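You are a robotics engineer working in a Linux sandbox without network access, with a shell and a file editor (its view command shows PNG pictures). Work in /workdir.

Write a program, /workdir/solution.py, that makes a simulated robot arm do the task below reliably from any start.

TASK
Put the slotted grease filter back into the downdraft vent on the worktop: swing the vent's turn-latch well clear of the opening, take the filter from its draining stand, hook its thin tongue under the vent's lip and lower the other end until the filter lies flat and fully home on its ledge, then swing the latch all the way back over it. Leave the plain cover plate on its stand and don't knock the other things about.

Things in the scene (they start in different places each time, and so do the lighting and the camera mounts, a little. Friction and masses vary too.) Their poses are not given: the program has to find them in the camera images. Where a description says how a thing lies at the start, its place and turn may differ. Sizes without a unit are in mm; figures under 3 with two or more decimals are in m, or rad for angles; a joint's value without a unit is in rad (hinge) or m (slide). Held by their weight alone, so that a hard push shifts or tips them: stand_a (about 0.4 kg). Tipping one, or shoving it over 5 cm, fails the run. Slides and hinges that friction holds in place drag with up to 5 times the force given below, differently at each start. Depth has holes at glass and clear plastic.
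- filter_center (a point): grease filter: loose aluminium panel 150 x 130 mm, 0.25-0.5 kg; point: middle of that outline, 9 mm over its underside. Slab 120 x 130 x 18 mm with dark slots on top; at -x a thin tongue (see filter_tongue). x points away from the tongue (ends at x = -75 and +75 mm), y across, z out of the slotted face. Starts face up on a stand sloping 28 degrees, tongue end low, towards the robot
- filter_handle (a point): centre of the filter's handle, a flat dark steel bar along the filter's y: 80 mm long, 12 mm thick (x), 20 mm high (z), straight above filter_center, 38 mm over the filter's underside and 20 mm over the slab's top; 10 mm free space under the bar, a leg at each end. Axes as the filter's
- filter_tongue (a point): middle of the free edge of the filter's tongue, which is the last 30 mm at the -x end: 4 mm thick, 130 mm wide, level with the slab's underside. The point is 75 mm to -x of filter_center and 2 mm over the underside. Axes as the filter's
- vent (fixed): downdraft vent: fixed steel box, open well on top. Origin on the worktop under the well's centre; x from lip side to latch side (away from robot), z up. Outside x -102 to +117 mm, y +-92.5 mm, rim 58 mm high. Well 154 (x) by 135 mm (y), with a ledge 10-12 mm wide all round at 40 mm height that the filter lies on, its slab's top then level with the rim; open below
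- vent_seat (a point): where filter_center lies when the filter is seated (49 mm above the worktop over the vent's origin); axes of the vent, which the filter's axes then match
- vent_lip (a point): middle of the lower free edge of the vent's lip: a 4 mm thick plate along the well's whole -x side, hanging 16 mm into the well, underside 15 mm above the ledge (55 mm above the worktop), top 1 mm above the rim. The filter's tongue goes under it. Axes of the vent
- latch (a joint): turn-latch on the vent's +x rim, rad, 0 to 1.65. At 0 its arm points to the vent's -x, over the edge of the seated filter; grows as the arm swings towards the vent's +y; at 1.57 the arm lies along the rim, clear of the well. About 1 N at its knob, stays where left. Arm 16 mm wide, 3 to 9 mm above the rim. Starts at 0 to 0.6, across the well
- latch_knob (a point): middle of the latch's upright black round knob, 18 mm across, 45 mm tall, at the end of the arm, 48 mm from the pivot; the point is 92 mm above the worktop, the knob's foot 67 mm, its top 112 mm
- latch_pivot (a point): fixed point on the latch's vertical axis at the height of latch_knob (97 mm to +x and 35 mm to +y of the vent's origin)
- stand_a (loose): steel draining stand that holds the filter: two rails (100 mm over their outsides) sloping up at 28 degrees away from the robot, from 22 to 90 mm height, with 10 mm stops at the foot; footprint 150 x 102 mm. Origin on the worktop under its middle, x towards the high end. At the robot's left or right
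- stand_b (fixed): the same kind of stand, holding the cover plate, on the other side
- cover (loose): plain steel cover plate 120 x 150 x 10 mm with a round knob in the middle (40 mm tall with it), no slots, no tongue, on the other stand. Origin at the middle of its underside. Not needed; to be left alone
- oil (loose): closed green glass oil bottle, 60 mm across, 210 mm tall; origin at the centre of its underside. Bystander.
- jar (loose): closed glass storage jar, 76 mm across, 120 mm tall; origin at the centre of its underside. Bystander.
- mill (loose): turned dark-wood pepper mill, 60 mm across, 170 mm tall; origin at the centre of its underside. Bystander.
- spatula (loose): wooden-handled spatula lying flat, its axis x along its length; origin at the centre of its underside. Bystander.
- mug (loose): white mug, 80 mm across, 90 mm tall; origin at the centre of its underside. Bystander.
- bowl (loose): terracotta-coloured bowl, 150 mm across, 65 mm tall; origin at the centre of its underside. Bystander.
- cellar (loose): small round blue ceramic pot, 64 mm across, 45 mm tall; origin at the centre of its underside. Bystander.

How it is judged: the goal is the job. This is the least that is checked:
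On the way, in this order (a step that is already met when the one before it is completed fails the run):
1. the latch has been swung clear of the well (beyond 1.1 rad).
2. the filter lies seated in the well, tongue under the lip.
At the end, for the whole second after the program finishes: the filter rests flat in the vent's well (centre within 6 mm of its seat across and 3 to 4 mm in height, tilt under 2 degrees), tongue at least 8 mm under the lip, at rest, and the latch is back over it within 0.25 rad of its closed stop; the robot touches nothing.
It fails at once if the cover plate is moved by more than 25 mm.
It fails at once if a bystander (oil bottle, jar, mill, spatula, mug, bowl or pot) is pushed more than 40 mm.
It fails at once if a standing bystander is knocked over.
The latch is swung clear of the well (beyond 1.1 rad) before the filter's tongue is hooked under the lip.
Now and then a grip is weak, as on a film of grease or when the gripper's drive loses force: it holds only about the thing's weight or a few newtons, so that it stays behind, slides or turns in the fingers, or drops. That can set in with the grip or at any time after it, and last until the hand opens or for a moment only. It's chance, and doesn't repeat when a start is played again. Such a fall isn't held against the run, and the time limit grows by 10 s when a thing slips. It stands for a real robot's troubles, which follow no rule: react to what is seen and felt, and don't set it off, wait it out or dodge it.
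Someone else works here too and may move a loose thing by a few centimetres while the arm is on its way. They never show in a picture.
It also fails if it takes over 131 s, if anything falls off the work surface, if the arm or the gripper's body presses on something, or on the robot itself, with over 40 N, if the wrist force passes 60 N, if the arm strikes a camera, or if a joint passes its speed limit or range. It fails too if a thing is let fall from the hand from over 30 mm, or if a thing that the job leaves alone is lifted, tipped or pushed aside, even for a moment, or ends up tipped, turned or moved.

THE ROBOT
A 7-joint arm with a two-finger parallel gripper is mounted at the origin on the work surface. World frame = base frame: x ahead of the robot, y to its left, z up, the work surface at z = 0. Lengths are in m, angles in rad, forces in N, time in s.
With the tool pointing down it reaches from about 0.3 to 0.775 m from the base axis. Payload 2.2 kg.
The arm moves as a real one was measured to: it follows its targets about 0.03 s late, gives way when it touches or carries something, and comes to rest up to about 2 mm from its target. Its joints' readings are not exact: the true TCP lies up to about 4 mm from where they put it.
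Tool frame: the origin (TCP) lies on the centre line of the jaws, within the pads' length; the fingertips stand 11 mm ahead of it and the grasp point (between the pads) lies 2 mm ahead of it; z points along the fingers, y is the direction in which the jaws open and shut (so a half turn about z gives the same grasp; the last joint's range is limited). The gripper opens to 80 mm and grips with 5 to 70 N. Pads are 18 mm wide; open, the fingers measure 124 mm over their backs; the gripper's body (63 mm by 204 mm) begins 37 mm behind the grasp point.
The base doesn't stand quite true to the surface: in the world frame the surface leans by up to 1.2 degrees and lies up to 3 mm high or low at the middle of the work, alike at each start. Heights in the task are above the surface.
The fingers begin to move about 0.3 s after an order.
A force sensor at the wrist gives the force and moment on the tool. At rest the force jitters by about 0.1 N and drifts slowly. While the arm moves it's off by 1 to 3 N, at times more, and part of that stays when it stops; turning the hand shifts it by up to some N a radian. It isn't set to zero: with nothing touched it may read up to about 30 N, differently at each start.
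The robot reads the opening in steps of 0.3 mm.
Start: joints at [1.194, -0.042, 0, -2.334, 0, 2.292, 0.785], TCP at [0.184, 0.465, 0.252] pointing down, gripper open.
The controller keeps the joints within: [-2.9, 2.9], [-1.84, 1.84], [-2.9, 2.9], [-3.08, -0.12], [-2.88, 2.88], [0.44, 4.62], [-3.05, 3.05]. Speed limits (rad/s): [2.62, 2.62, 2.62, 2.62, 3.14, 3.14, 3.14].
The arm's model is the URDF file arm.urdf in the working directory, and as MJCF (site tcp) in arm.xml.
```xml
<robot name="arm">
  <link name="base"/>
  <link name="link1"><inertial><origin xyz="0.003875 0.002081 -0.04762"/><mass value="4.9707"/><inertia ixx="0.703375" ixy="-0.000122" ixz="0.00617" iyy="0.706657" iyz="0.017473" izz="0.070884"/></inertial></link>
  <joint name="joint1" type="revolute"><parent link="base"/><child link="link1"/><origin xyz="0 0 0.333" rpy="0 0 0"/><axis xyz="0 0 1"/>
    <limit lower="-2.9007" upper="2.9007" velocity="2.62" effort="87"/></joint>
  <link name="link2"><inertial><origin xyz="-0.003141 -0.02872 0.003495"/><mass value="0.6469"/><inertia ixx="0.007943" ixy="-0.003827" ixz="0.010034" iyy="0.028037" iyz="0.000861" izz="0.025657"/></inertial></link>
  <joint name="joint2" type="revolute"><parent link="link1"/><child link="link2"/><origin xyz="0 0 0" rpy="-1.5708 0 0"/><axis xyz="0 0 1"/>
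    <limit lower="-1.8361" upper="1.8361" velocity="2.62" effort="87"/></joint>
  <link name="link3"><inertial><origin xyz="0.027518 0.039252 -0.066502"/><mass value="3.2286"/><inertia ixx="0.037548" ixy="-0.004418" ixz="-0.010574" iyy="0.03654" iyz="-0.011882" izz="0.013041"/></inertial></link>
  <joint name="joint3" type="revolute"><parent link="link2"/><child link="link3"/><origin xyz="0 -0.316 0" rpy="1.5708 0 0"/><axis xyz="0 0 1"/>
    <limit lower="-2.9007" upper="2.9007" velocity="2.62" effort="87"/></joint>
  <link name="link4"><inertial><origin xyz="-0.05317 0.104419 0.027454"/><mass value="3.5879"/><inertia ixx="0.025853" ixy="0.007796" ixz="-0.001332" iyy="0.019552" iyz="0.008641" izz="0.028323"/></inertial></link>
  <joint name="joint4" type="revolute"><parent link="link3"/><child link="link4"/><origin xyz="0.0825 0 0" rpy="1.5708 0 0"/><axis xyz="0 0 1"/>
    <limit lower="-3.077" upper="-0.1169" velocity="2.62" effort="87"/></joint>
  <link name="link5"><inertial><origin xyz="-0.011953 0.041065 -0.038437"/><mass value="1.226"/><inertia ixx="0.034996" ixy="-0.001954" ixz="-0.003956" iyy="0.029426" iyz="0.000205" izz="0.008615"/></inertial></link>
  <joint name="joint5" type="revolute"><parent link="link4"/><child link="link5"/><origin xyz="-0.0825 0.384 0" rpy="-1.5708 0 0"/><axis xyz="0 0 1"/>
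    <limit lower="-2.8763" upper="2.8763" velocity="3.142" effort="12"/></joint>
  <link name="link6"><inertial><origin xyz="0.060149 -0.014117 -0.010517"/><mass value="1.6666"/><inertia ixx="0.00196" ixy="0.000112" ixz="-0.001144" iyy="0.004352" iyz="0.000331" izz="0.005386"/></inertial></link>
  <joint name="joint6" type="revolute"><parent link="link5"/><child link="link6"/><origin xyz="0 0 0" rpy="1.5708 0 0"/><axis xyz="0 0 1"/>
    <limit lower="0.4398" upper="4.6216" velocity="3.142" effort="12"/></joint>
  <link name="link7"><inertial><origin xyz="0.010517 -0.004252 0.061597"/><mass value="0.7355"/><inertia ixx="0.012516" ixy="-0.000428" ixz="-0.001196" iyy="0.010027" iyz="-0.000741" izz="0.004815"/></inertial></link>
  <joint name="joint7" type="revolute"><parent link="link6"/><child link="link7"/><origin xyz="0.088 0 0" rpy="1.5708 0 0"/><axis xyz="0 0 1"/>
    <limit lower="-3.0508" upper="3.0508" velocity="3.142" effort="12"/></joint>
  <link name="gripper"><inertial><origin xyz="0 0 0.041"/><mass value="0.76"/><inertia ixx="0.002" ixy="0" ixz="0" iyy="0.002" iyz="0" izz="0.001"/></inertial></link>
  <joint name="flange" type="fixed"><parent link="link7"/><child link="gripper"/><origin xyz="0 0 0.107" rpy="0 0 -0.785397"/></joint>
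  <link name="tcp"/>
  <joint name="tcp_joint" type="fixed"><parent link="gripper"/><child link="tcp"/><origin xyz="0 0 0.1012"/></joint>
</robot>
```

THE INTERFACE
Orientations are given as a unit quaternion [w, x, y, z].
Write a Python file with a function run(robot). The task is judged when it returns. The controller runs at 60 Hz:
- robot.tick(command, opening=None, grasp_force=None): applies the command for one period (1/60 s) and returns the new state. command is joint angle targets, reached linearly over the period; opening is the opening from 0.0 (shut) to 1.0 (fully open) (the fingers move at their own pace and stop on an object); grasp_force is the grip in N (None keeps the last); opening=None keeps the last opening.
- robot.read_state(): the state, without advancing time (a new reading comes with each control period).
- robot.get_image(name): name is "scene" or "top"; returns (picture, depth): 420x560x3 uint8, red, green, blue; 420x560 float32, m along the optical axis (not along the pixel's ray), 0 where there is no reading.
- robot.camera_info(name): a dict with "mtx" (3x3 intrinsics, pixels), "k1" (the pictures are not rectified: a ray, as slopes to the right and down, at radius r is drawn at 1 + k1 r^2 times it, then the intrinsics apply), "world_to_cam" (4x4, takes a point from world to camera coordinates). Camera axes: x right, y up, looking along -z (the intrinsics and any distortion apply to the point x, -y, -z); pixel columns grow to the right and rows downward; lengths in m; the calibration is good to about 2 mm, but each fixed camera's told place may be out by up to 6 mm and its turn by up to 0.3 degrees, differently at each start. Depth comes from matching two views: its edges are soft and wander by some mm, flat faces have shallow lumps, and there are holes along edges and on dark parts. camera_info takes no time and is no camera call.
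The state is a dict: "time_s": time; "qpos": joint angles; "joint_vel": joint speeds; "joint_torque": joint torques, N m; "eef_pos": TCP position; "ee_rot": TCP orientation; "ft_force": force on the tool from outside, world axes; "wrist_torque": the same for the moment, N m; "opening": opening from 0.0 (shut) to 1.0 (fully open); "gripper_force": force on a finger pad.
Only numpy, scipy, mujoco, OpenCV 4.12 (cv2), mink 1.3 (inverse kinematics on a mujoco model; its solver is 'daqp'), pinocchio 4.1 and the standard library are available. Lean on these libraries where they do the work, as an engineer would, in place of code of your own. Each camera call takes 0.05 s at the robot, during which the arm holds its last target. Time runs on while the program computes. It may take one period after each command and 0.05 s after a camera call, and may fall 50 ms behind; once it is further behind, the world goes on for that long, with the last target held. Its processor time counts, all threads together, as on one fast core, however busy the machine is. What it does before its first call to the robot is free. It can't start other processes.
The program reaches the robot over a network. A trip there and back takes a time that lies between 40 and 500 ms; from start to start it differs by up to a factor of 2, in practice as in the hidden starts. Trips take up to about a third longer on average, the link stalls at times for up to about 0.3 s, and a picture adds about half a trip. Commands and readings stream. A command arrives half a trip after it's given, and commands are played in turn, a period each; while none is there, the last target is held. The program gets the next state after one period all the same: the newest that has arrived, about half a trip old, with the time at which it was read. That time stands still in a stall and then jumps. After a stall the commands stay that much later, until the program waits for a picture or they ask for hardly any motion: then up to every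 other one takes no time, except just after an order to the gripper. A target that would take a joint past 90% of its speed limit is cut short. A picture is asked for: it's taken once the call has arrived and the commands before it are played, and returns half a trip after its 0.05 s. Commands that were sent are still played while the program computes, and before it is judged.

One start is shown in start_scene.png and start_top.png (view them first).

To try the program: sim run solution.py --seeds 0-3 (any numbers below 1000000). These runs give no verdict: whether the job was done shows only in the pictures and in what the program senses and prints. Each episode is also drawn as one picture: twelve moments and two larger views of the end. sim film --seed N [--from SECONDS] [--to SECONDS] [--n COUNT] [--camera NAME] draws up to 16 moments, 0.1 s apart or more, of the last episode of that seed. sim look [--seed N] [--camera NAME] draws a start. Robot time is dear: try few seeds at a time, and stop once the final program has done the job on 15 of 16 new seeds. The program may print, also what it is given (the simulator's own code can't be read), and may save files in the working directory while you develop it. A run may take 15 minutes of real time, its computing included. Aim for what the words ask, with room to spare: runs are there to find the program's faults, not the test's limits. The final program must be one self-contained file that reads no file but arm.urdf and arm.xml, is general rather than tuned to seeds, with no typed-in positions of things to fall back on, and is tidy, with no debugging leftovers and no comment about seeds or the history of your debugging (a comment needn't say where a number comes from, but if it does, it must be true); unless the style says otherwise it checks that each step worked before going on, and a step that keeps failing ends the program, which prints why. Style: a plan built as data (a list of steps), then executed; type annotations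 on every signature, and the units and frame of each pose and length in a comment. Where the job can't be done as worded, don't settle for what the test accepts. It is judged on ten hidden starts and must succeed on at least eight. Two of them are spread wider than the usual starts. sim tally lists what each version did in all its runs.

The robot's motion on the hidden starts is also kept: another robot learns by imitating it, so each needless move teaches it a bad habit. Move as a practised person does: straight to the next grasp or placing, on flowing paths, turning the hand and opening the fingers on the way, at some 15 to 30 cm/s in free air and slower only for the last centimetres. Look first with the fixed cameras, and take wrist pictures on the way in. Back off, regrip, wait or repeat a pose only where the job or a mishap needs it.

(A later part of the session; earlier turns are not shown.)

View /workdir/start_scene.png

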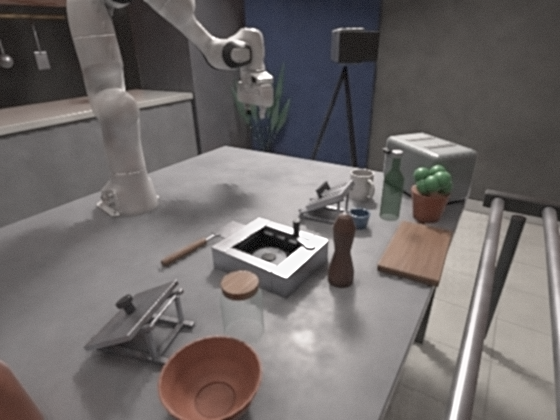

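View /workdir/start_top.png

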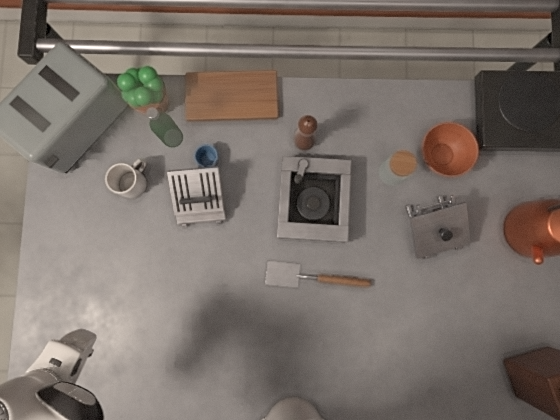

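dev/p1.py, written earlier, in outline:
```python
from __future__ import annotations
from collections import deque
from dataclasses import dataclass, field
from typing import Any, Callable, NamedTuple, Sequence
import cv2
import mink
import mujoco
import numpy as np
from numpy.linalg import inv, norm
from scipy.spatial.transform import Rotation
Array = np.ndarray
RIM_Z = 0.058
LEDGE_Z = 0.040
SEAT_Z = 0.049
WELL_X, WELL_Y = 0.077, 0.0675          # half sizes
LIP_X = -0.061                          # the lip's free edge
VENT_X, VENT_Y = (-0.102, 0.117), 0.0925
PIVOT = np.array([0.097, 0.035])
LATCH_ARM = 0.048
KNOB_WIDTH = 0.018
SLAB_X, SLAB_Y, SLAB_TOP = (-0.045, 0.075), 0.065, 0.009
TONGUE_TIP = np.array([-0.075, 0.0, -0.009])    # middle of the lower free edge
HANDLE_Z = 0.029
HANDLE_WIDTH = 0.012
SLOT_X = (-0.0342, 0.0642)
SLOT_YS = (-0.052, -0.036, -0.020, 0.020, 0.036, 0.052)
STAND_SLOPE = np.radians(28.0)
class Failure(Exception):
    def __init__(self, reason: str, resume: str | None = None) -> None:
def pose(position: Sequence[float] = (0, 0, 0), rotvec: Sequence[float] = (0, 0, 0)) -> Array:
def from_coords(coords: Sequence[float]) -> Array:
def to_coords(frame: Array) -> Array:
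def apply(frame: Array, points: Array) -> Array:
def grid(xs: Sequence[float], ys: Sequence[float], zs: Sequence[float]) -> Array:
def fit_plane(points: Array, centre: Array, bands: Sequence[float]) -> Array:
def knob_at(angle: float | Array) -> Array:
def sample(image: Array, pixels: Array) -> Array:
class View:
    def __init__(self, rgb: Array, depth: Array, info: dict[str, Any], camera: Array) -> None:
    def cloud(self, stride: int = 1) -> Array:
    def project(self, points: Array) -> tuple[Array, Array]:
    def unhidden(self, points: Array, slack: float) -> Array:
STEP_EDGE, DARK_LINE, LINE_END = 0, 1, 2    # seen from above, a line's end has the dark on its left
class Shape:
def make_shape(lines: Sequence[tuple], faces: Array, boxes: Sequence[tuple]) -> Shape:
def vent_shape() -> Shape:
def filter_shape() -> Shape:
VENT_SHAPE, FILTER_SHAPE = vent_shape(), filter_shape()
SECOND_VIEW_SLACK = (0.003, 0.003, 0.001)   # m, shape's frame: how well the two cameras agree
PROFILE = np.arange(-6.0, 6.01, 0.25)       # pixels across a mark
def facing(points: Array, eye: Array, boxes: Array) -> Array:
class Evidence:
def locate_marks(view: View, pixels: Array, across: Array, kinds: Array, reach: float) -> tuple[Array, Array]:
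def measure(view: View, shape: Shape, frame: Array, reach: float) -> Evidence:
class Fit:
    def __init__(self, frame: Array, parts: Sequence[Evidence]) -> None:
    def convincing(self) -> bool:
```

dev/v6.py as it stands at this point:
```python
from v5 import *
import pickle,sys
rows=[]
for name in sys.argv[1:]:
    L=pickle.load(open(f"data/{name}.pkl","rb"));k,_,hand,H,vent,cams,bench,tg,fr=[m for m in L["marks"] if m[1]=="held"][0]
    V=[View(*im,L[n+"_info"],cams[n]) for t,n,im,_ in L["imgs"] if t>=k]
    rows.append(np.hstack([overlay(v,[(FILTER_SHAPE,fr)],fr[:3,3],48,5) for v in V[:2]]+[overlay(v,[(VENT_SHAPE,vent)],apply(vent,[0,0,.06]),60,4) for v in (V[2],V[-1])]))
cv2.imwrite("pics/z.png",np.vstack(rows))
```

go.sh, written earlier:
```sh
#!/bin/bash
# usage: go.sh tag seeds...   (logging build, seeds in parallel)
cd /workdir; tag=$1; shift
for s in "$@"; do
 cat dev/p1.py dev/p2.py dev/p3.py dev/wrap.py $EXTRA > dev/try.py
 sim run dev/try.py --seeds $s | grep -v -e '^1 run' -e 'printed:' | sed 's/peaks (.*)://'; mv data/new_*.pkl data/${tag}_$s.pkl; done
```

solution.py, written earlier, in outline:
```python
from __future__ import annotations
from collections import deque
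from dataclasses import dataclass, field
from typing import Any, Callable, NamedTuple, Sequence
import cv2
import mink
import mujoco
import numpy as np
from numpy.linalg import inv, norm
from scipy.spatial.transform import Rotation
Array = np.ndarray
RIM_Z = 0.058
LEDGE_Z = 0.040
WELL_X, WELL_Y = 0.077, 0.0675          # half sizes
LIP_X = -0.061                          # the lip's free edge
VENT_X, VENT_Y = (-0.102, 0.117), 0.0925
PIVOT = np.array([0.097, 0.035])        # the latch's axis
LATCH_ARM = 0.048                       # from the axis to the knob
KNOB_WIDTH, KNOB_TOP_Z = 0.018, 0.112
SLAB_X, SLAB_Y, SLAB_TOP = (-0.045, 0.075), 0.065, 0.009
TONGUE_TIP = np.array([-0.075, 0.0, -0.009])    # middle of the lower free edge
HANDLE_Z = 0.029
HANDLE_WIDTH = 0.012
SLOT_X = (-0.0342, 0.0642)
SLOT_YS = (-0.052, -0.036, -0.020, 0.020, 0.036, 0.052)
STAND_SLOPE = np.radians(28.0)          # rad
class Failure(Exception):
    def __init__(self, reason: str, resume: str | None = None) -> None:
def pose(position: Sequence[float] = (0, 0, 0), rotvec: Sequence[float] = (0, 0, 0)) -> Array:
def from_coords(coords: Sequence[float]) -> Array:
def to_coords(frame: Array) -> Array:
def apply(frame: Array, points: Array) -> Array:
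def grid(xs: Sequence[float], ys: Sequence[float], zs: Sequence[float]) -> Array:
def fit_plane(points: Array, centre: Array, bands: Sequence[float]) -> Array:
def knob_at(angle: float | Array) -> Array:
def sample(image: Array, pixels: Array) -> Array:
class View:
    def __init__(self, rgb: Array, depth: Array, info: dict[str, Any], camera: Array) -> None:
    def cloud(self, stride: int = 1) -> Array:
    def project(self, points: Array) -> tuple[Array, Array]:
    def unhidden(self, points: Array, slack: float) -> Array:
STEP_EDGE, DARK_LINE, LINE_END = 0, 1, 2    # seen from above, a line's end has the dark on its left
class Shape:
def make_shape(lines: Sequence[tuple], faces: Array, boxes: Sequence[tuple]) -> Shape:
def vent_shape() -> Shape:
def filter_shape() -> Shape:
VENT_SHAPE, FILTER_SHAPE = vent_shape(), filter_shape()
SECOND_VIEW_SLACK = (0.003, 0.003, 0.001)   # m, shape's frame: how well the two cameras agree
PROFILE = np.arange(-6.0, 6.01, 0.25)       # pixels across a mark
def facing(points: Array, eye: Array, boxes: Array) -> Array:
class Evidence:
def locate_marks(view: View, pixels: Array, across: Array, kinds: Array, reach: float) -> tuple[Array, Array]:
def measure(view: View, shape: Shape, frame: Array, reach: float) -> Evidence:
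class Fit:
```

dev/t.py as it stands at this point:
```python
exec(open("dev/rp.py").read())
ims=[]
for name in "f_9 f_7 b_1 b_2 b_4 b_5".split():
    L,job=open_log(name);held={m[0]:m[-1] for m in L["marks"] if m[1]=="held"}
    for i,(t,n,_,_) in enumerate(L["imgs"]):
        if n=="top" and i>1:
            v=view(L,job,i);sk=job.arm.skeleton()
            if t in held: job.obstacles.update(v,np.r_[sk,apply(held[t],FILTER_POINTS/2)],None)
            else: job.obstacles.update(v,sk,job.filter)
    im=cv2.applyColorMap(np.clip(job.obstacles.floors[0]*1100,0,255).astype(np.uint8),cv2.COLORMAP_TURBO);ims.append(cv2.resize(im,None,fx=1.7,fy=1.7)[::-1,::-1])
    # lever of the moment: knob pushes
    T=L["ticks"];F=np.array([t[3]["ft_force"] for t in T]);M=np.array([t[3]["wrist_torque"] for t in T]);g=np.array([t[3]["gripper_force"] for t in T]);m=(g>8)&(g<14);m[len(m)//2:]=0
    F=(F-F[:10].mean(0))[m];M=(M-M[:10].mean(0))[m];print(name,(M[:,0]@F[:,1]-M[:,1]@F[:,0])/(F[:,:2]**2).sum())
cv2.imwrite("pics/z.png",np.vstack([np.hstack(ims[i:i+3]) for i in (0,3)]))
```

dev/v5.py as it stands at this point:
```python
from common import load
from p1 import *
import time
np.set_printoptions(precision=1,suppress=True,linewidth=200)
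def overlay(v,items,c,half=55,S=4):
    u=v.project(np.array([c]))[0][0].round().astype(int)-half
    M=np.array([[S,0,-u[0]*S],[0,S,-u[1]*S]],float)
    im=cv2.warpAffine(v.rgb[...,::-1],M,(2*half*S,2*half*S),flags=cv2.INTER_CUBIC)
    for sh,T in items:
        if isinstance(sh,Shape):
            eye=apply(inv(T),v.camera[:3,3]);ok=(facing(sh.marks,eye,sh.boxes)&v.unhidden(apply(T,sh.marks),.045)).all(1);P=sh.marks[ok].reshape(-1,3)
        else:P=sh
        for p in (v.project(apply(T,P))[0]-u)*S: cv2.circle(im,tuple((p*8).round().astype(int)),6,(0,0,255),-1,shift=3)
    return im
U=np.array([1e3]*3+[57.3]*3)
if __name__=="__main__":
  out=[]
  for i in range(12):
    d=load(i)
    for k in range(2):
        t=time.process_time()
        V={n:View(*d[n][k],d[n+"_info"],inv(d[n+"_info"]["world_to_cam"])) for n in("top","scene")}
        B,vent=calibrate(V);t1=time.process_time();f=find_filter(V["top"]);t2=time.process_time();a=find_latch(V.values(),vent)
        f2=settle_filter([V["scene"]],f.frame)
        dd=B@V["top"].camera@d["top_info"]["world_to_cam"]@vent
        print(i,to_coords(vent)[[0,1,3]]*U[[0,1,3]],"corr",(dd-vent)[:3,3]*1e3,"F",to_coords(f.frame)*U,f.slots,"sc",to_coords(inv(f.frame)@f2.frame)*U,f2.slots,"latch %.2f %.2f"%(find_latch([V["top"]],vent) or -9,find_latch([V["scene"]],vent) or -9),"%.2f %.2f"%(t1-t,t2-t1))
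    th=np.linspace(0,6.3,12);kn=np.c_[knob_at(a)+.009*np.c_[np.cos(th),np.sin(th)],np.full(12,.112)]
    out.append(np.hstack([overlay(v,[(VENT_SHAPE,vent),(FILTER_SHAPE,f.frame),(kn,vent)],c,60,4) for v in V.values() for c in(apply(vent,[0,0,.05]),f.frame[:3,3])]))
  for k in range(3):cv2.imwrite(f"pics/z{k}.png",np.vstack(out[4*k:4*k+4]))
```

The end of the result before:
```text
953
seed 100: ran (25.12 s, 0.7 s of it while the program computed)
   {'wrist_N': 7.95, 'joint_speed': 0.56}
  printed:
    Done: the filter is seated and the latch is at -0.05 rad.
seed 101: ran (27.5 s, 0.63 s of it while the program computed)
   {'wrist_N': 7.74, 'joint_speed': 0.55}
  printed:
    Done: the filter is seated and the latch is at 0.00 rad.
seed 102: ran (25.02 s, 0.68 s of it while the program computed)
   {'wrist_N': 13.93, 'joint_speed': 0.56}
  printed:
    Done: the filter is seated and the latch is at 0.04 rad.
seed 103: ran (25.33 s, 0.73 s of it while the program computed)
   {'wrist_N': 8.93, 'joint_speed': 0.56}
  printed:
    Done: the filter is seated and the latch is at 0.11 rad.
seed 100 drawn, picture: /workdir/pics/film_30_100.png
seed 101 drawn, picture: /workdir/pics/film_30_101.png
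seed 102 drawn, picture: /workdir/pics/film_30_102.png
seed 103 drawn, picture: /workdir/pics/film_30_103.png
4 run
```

```bash
cd /workdir; sim run solution.py --seeds 104-107 | sed 's/peaks (.*)://' | grep -v drawn; cat > dev/mont.py <<'E'
import sys,subprocess,glob,cv2,numpy as np,os
rows=[]
for s in sys.argv[1:]:
    p=subprocess.run(["sim","look","--seed",s,"--camera","top"],capture_output=True,text=True).stdout.split()[-1]
    a=cv2.imread(p);f=cv2.imread(max(glob.glob(f"pics/film_*_{s}.png"),key=os.path.getmtime))
    top,sc=f[675:,:600],f[675:,600:];a=cv2.resize(a,(600,450))
    d=np.clip(cv2.absdiff(a,top).astype(int)*4,0,255).astype(np.uint8)
    r=np.hstack([cv2.resize(x[70:330,50:550],(650,338)) for x in(a,d)]+[cv2.resize(sc[160:360,200:520],(540,338),interpolation=cv2.INTER_CUBIC)]);cv2.putText(r,s,(5,25),0,.8,(0,255,255),2);rows.append(r)
cv2.imwrite("pics/z.png",np.vstack(rows))
E
python dev/mont.py 100 101 102 103; cp pics/z.png pics/z1.png; python dev/mont.py 104 105 106 107
```

View /workdir/pics/z1.png

View /workdir/pics/z.png

```text
seed 104: ran (27.77 s, 0.73 s of it while the program computed)
   {'wrist_N': 18.47, 'joint_speed': 0.58}
  printed:
    22.4 s, withdraw: the latch is still at 0.31 rad
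    Done: the filter is seated and the latch is at 0.04 rad.
seed 105: ran (24.86 s, 1.11 s of it while the program computed)
   {'wrist_N': 8.49, 'joint_speed': 0.55}
  printed:
    Done: the filter is seated and the latch is at 0.03 rad.
seed 106: ran (24.6 s, 0.68 s of it while the program computed)
   {'wrist_N': 12.01, 'joint_speed': 0.56}
  printed:
    Done: the filter is seated and the latch is at 0.04 rad.
seed 107: ran (30.27 s, 1.38 s of it while the program computed)
   {'wrist_N': 15.43, 'joint_speed': 0.56}
  printed:
    18.7 s, hook and lower the filter: the filter did not go home
    Done: the filter is seated and the latch is at 0.01 rad.
4 run
```

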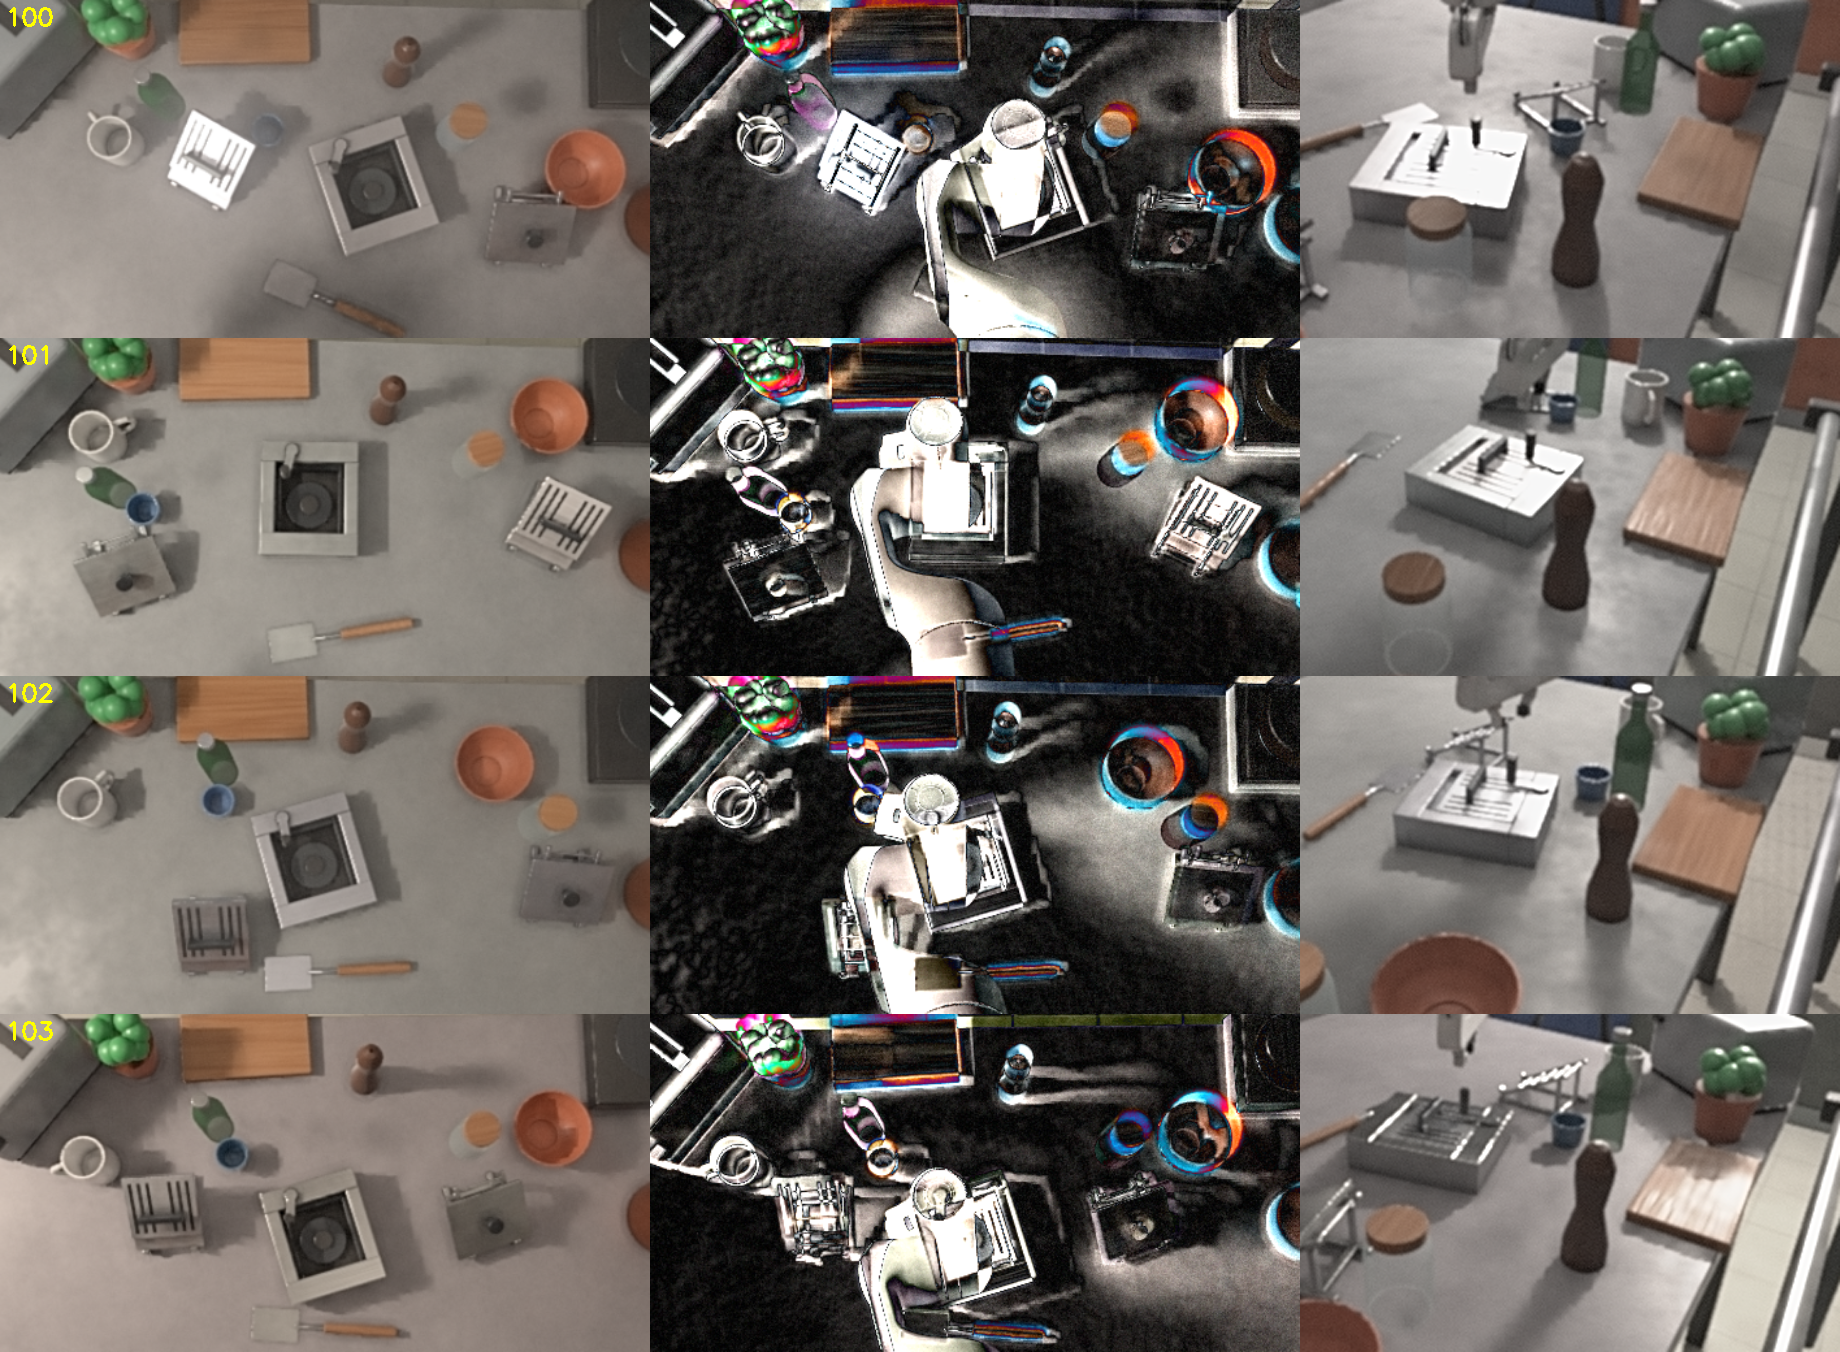

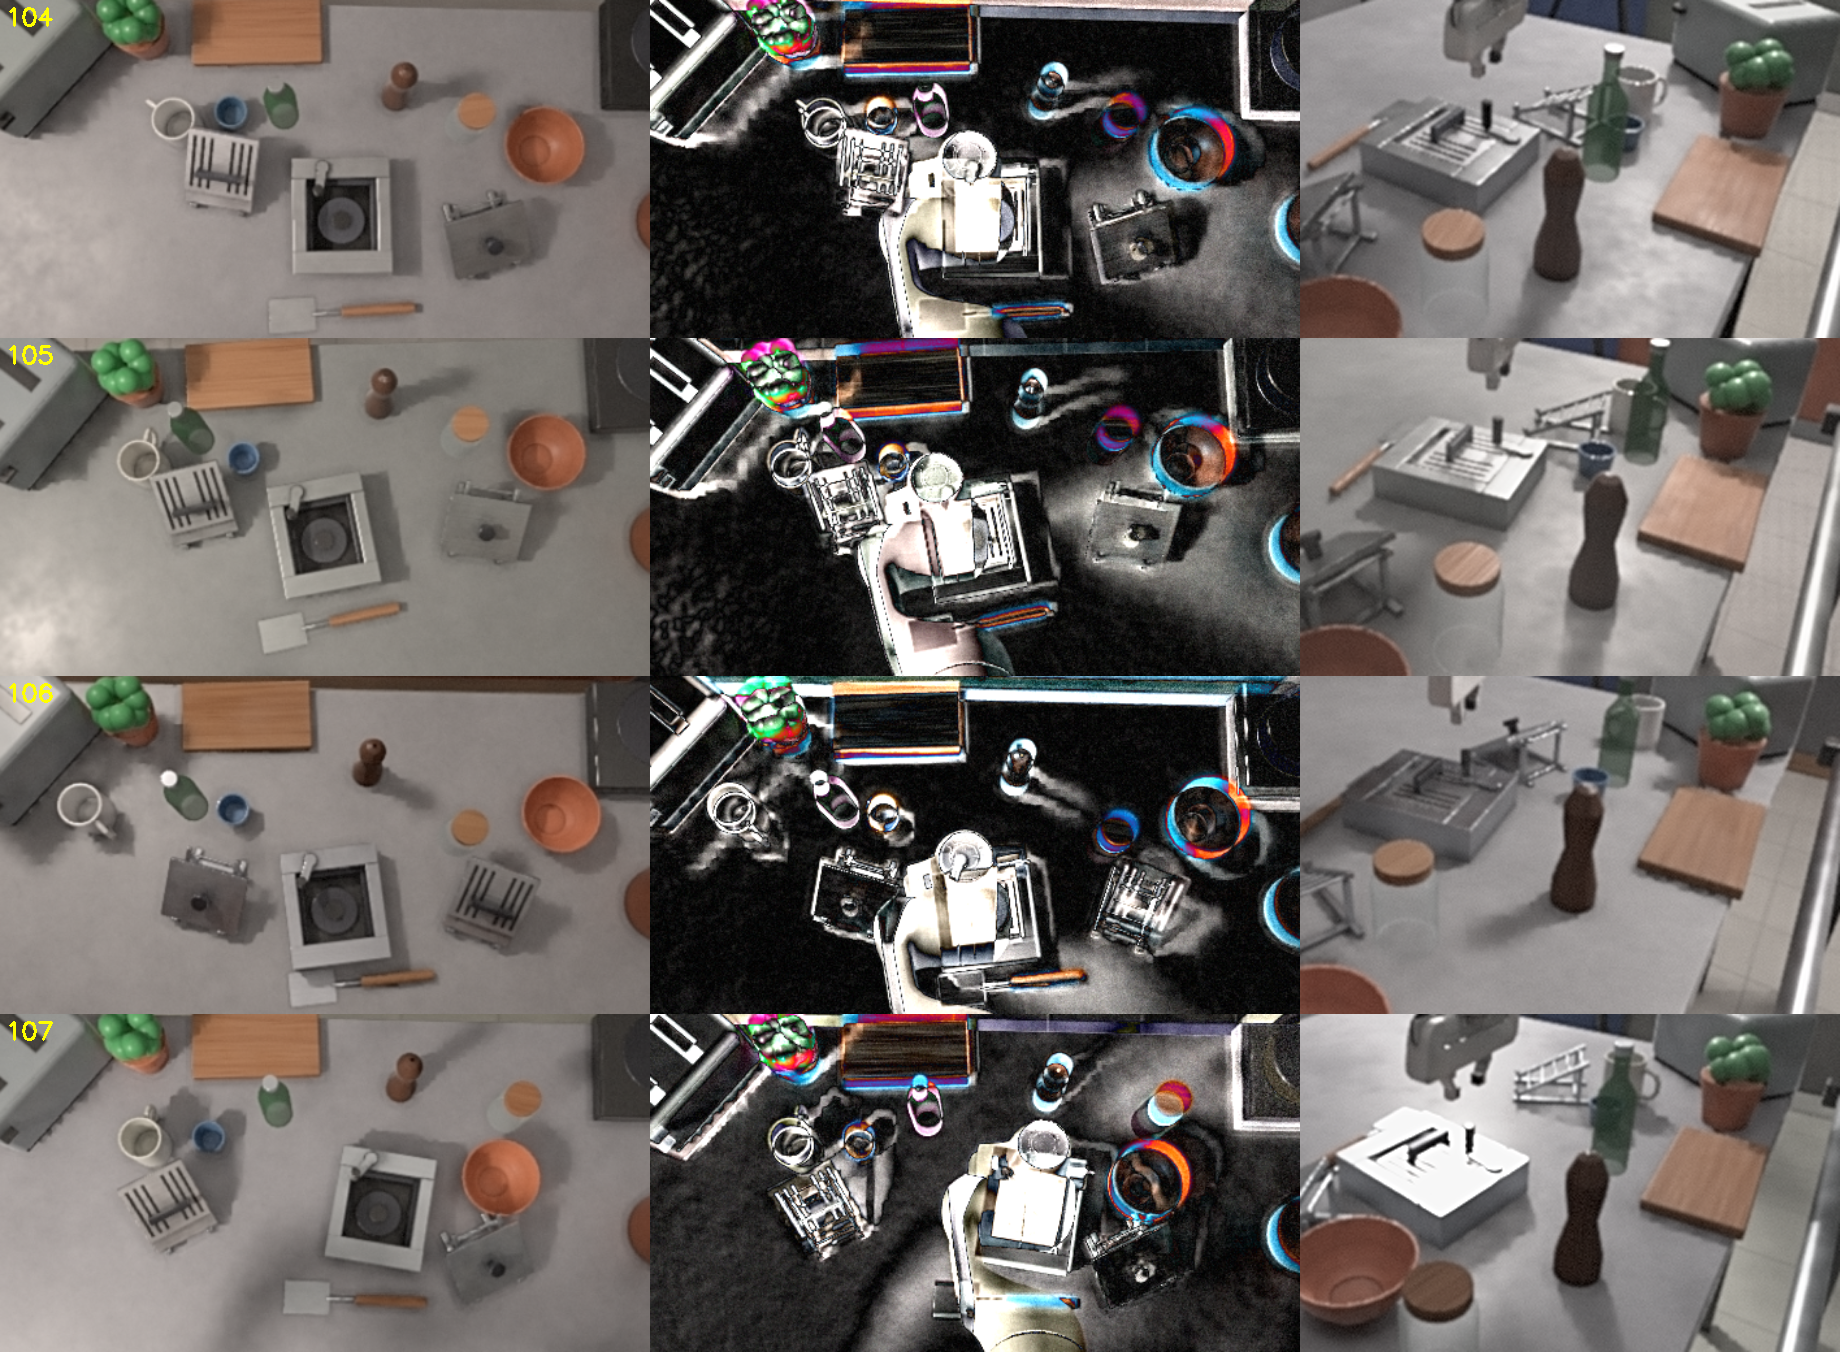

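```bash
cd /workdir; cat > dev/hooks.py <<'E'
def _wrap(st):
    def act(job):
        mark(st.name);_L["job"]=(job.vent,job.cameras,job.arm.bench);globals()["_J"]=job;st.action(job)
    return Step(st.name,act,st.tries)
PLAN[:]=[_wrap(s) for s in PLAN]
_fh=find_held_filter
def find_held_filter(top,scene,hand,grip,j):
    f=_fh(top,scene,hand,grip,j);mark("held",hand,grip,_J.vent,_J.cameras,_J.arm.bench,_J.arm.target(),f.frame)
    print("  held",(to_coords(inv(hand@grip)@f.frame)*1e3).round(1),f.slots,round(f.support),round(f.expected),"nudge",_J.nudge);return f
_la=latch_arc
def latch_arc(job,goal):
    a=_la(job,goal);print("  arc",round(job.latch,2),np.degrees(a[[0,-1],3]-to_coords(job.vent)[3]).round());return a
_tf=track_filter
def track_filter(top,last):
    f=_tf(top,last);print("  track",None if f is None else (to_coords(inv(last)@f)*1e3).round(1));return f
E
sed -i 's#cat dev/p1.py dev/p2.py dev/p3.py dev/wrap.py#cat solution.py dev/wrap.py dev/hooks.py#' dev/go.sh
sed -i '2s/.*/exec(open("solution.py").read().replace("from __future__ import annotations",""))/' dev/rp.py
sed -i 's/from p1 import/import sys;sys.path.insert(0,".")\nfrom solution import/' dev/v5.py
dev/go.sh h 104 107; python dev/tl.py h_104; cp pics/tl.png pics/tl1.png; python dev/tl.py h_107; python dev/v6.py h_104 h_107
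```

View /workdir/pics/tl1.png

View /workdir/pics/tl.png

View /workdir/pics/z.png

```text
seed 104: ran (23.8 s, 0.74 s of it while the program computed)
   {'wrist_N': 17.09, 'joint_speed': 0.58}
      arc 0.14 [ -74. -116.]
      track [ 0.1 -0.   0.1  0.3 -0.1 -3.3]
      held [-6.5  3.2 -0.7 -0.5  2.9  3.8] 6 31 96 nudge 0.0
      arc 1.57 [78. 78.]
    Done: the filter is seated and the latch is at 0.06 rad.
seed 104 drawn, picture: /workdir/pics/film_35_104.png
seed 107: ran (24.09 s, 0.74 s of it while the program computed)
   {'wrist_N': 15.66, 'joint_speed': 0.56}
      arc 0.56 [58. -2.]
      track [ 0.6  0.6  2.9 -9.2  2.4 59.2]
      held [-0.   2.2 -0.5  1.8 -0.5 -4.3] 6 27 96 nudge 0.0
      arc 1.53 [ 2. 96.]
    Done: the filter is seated and the latch is at -0.01 rad.
seed 107 drawn, picture: /workdir/pics/film_36_107.png
18.016666666666666
18.9
```

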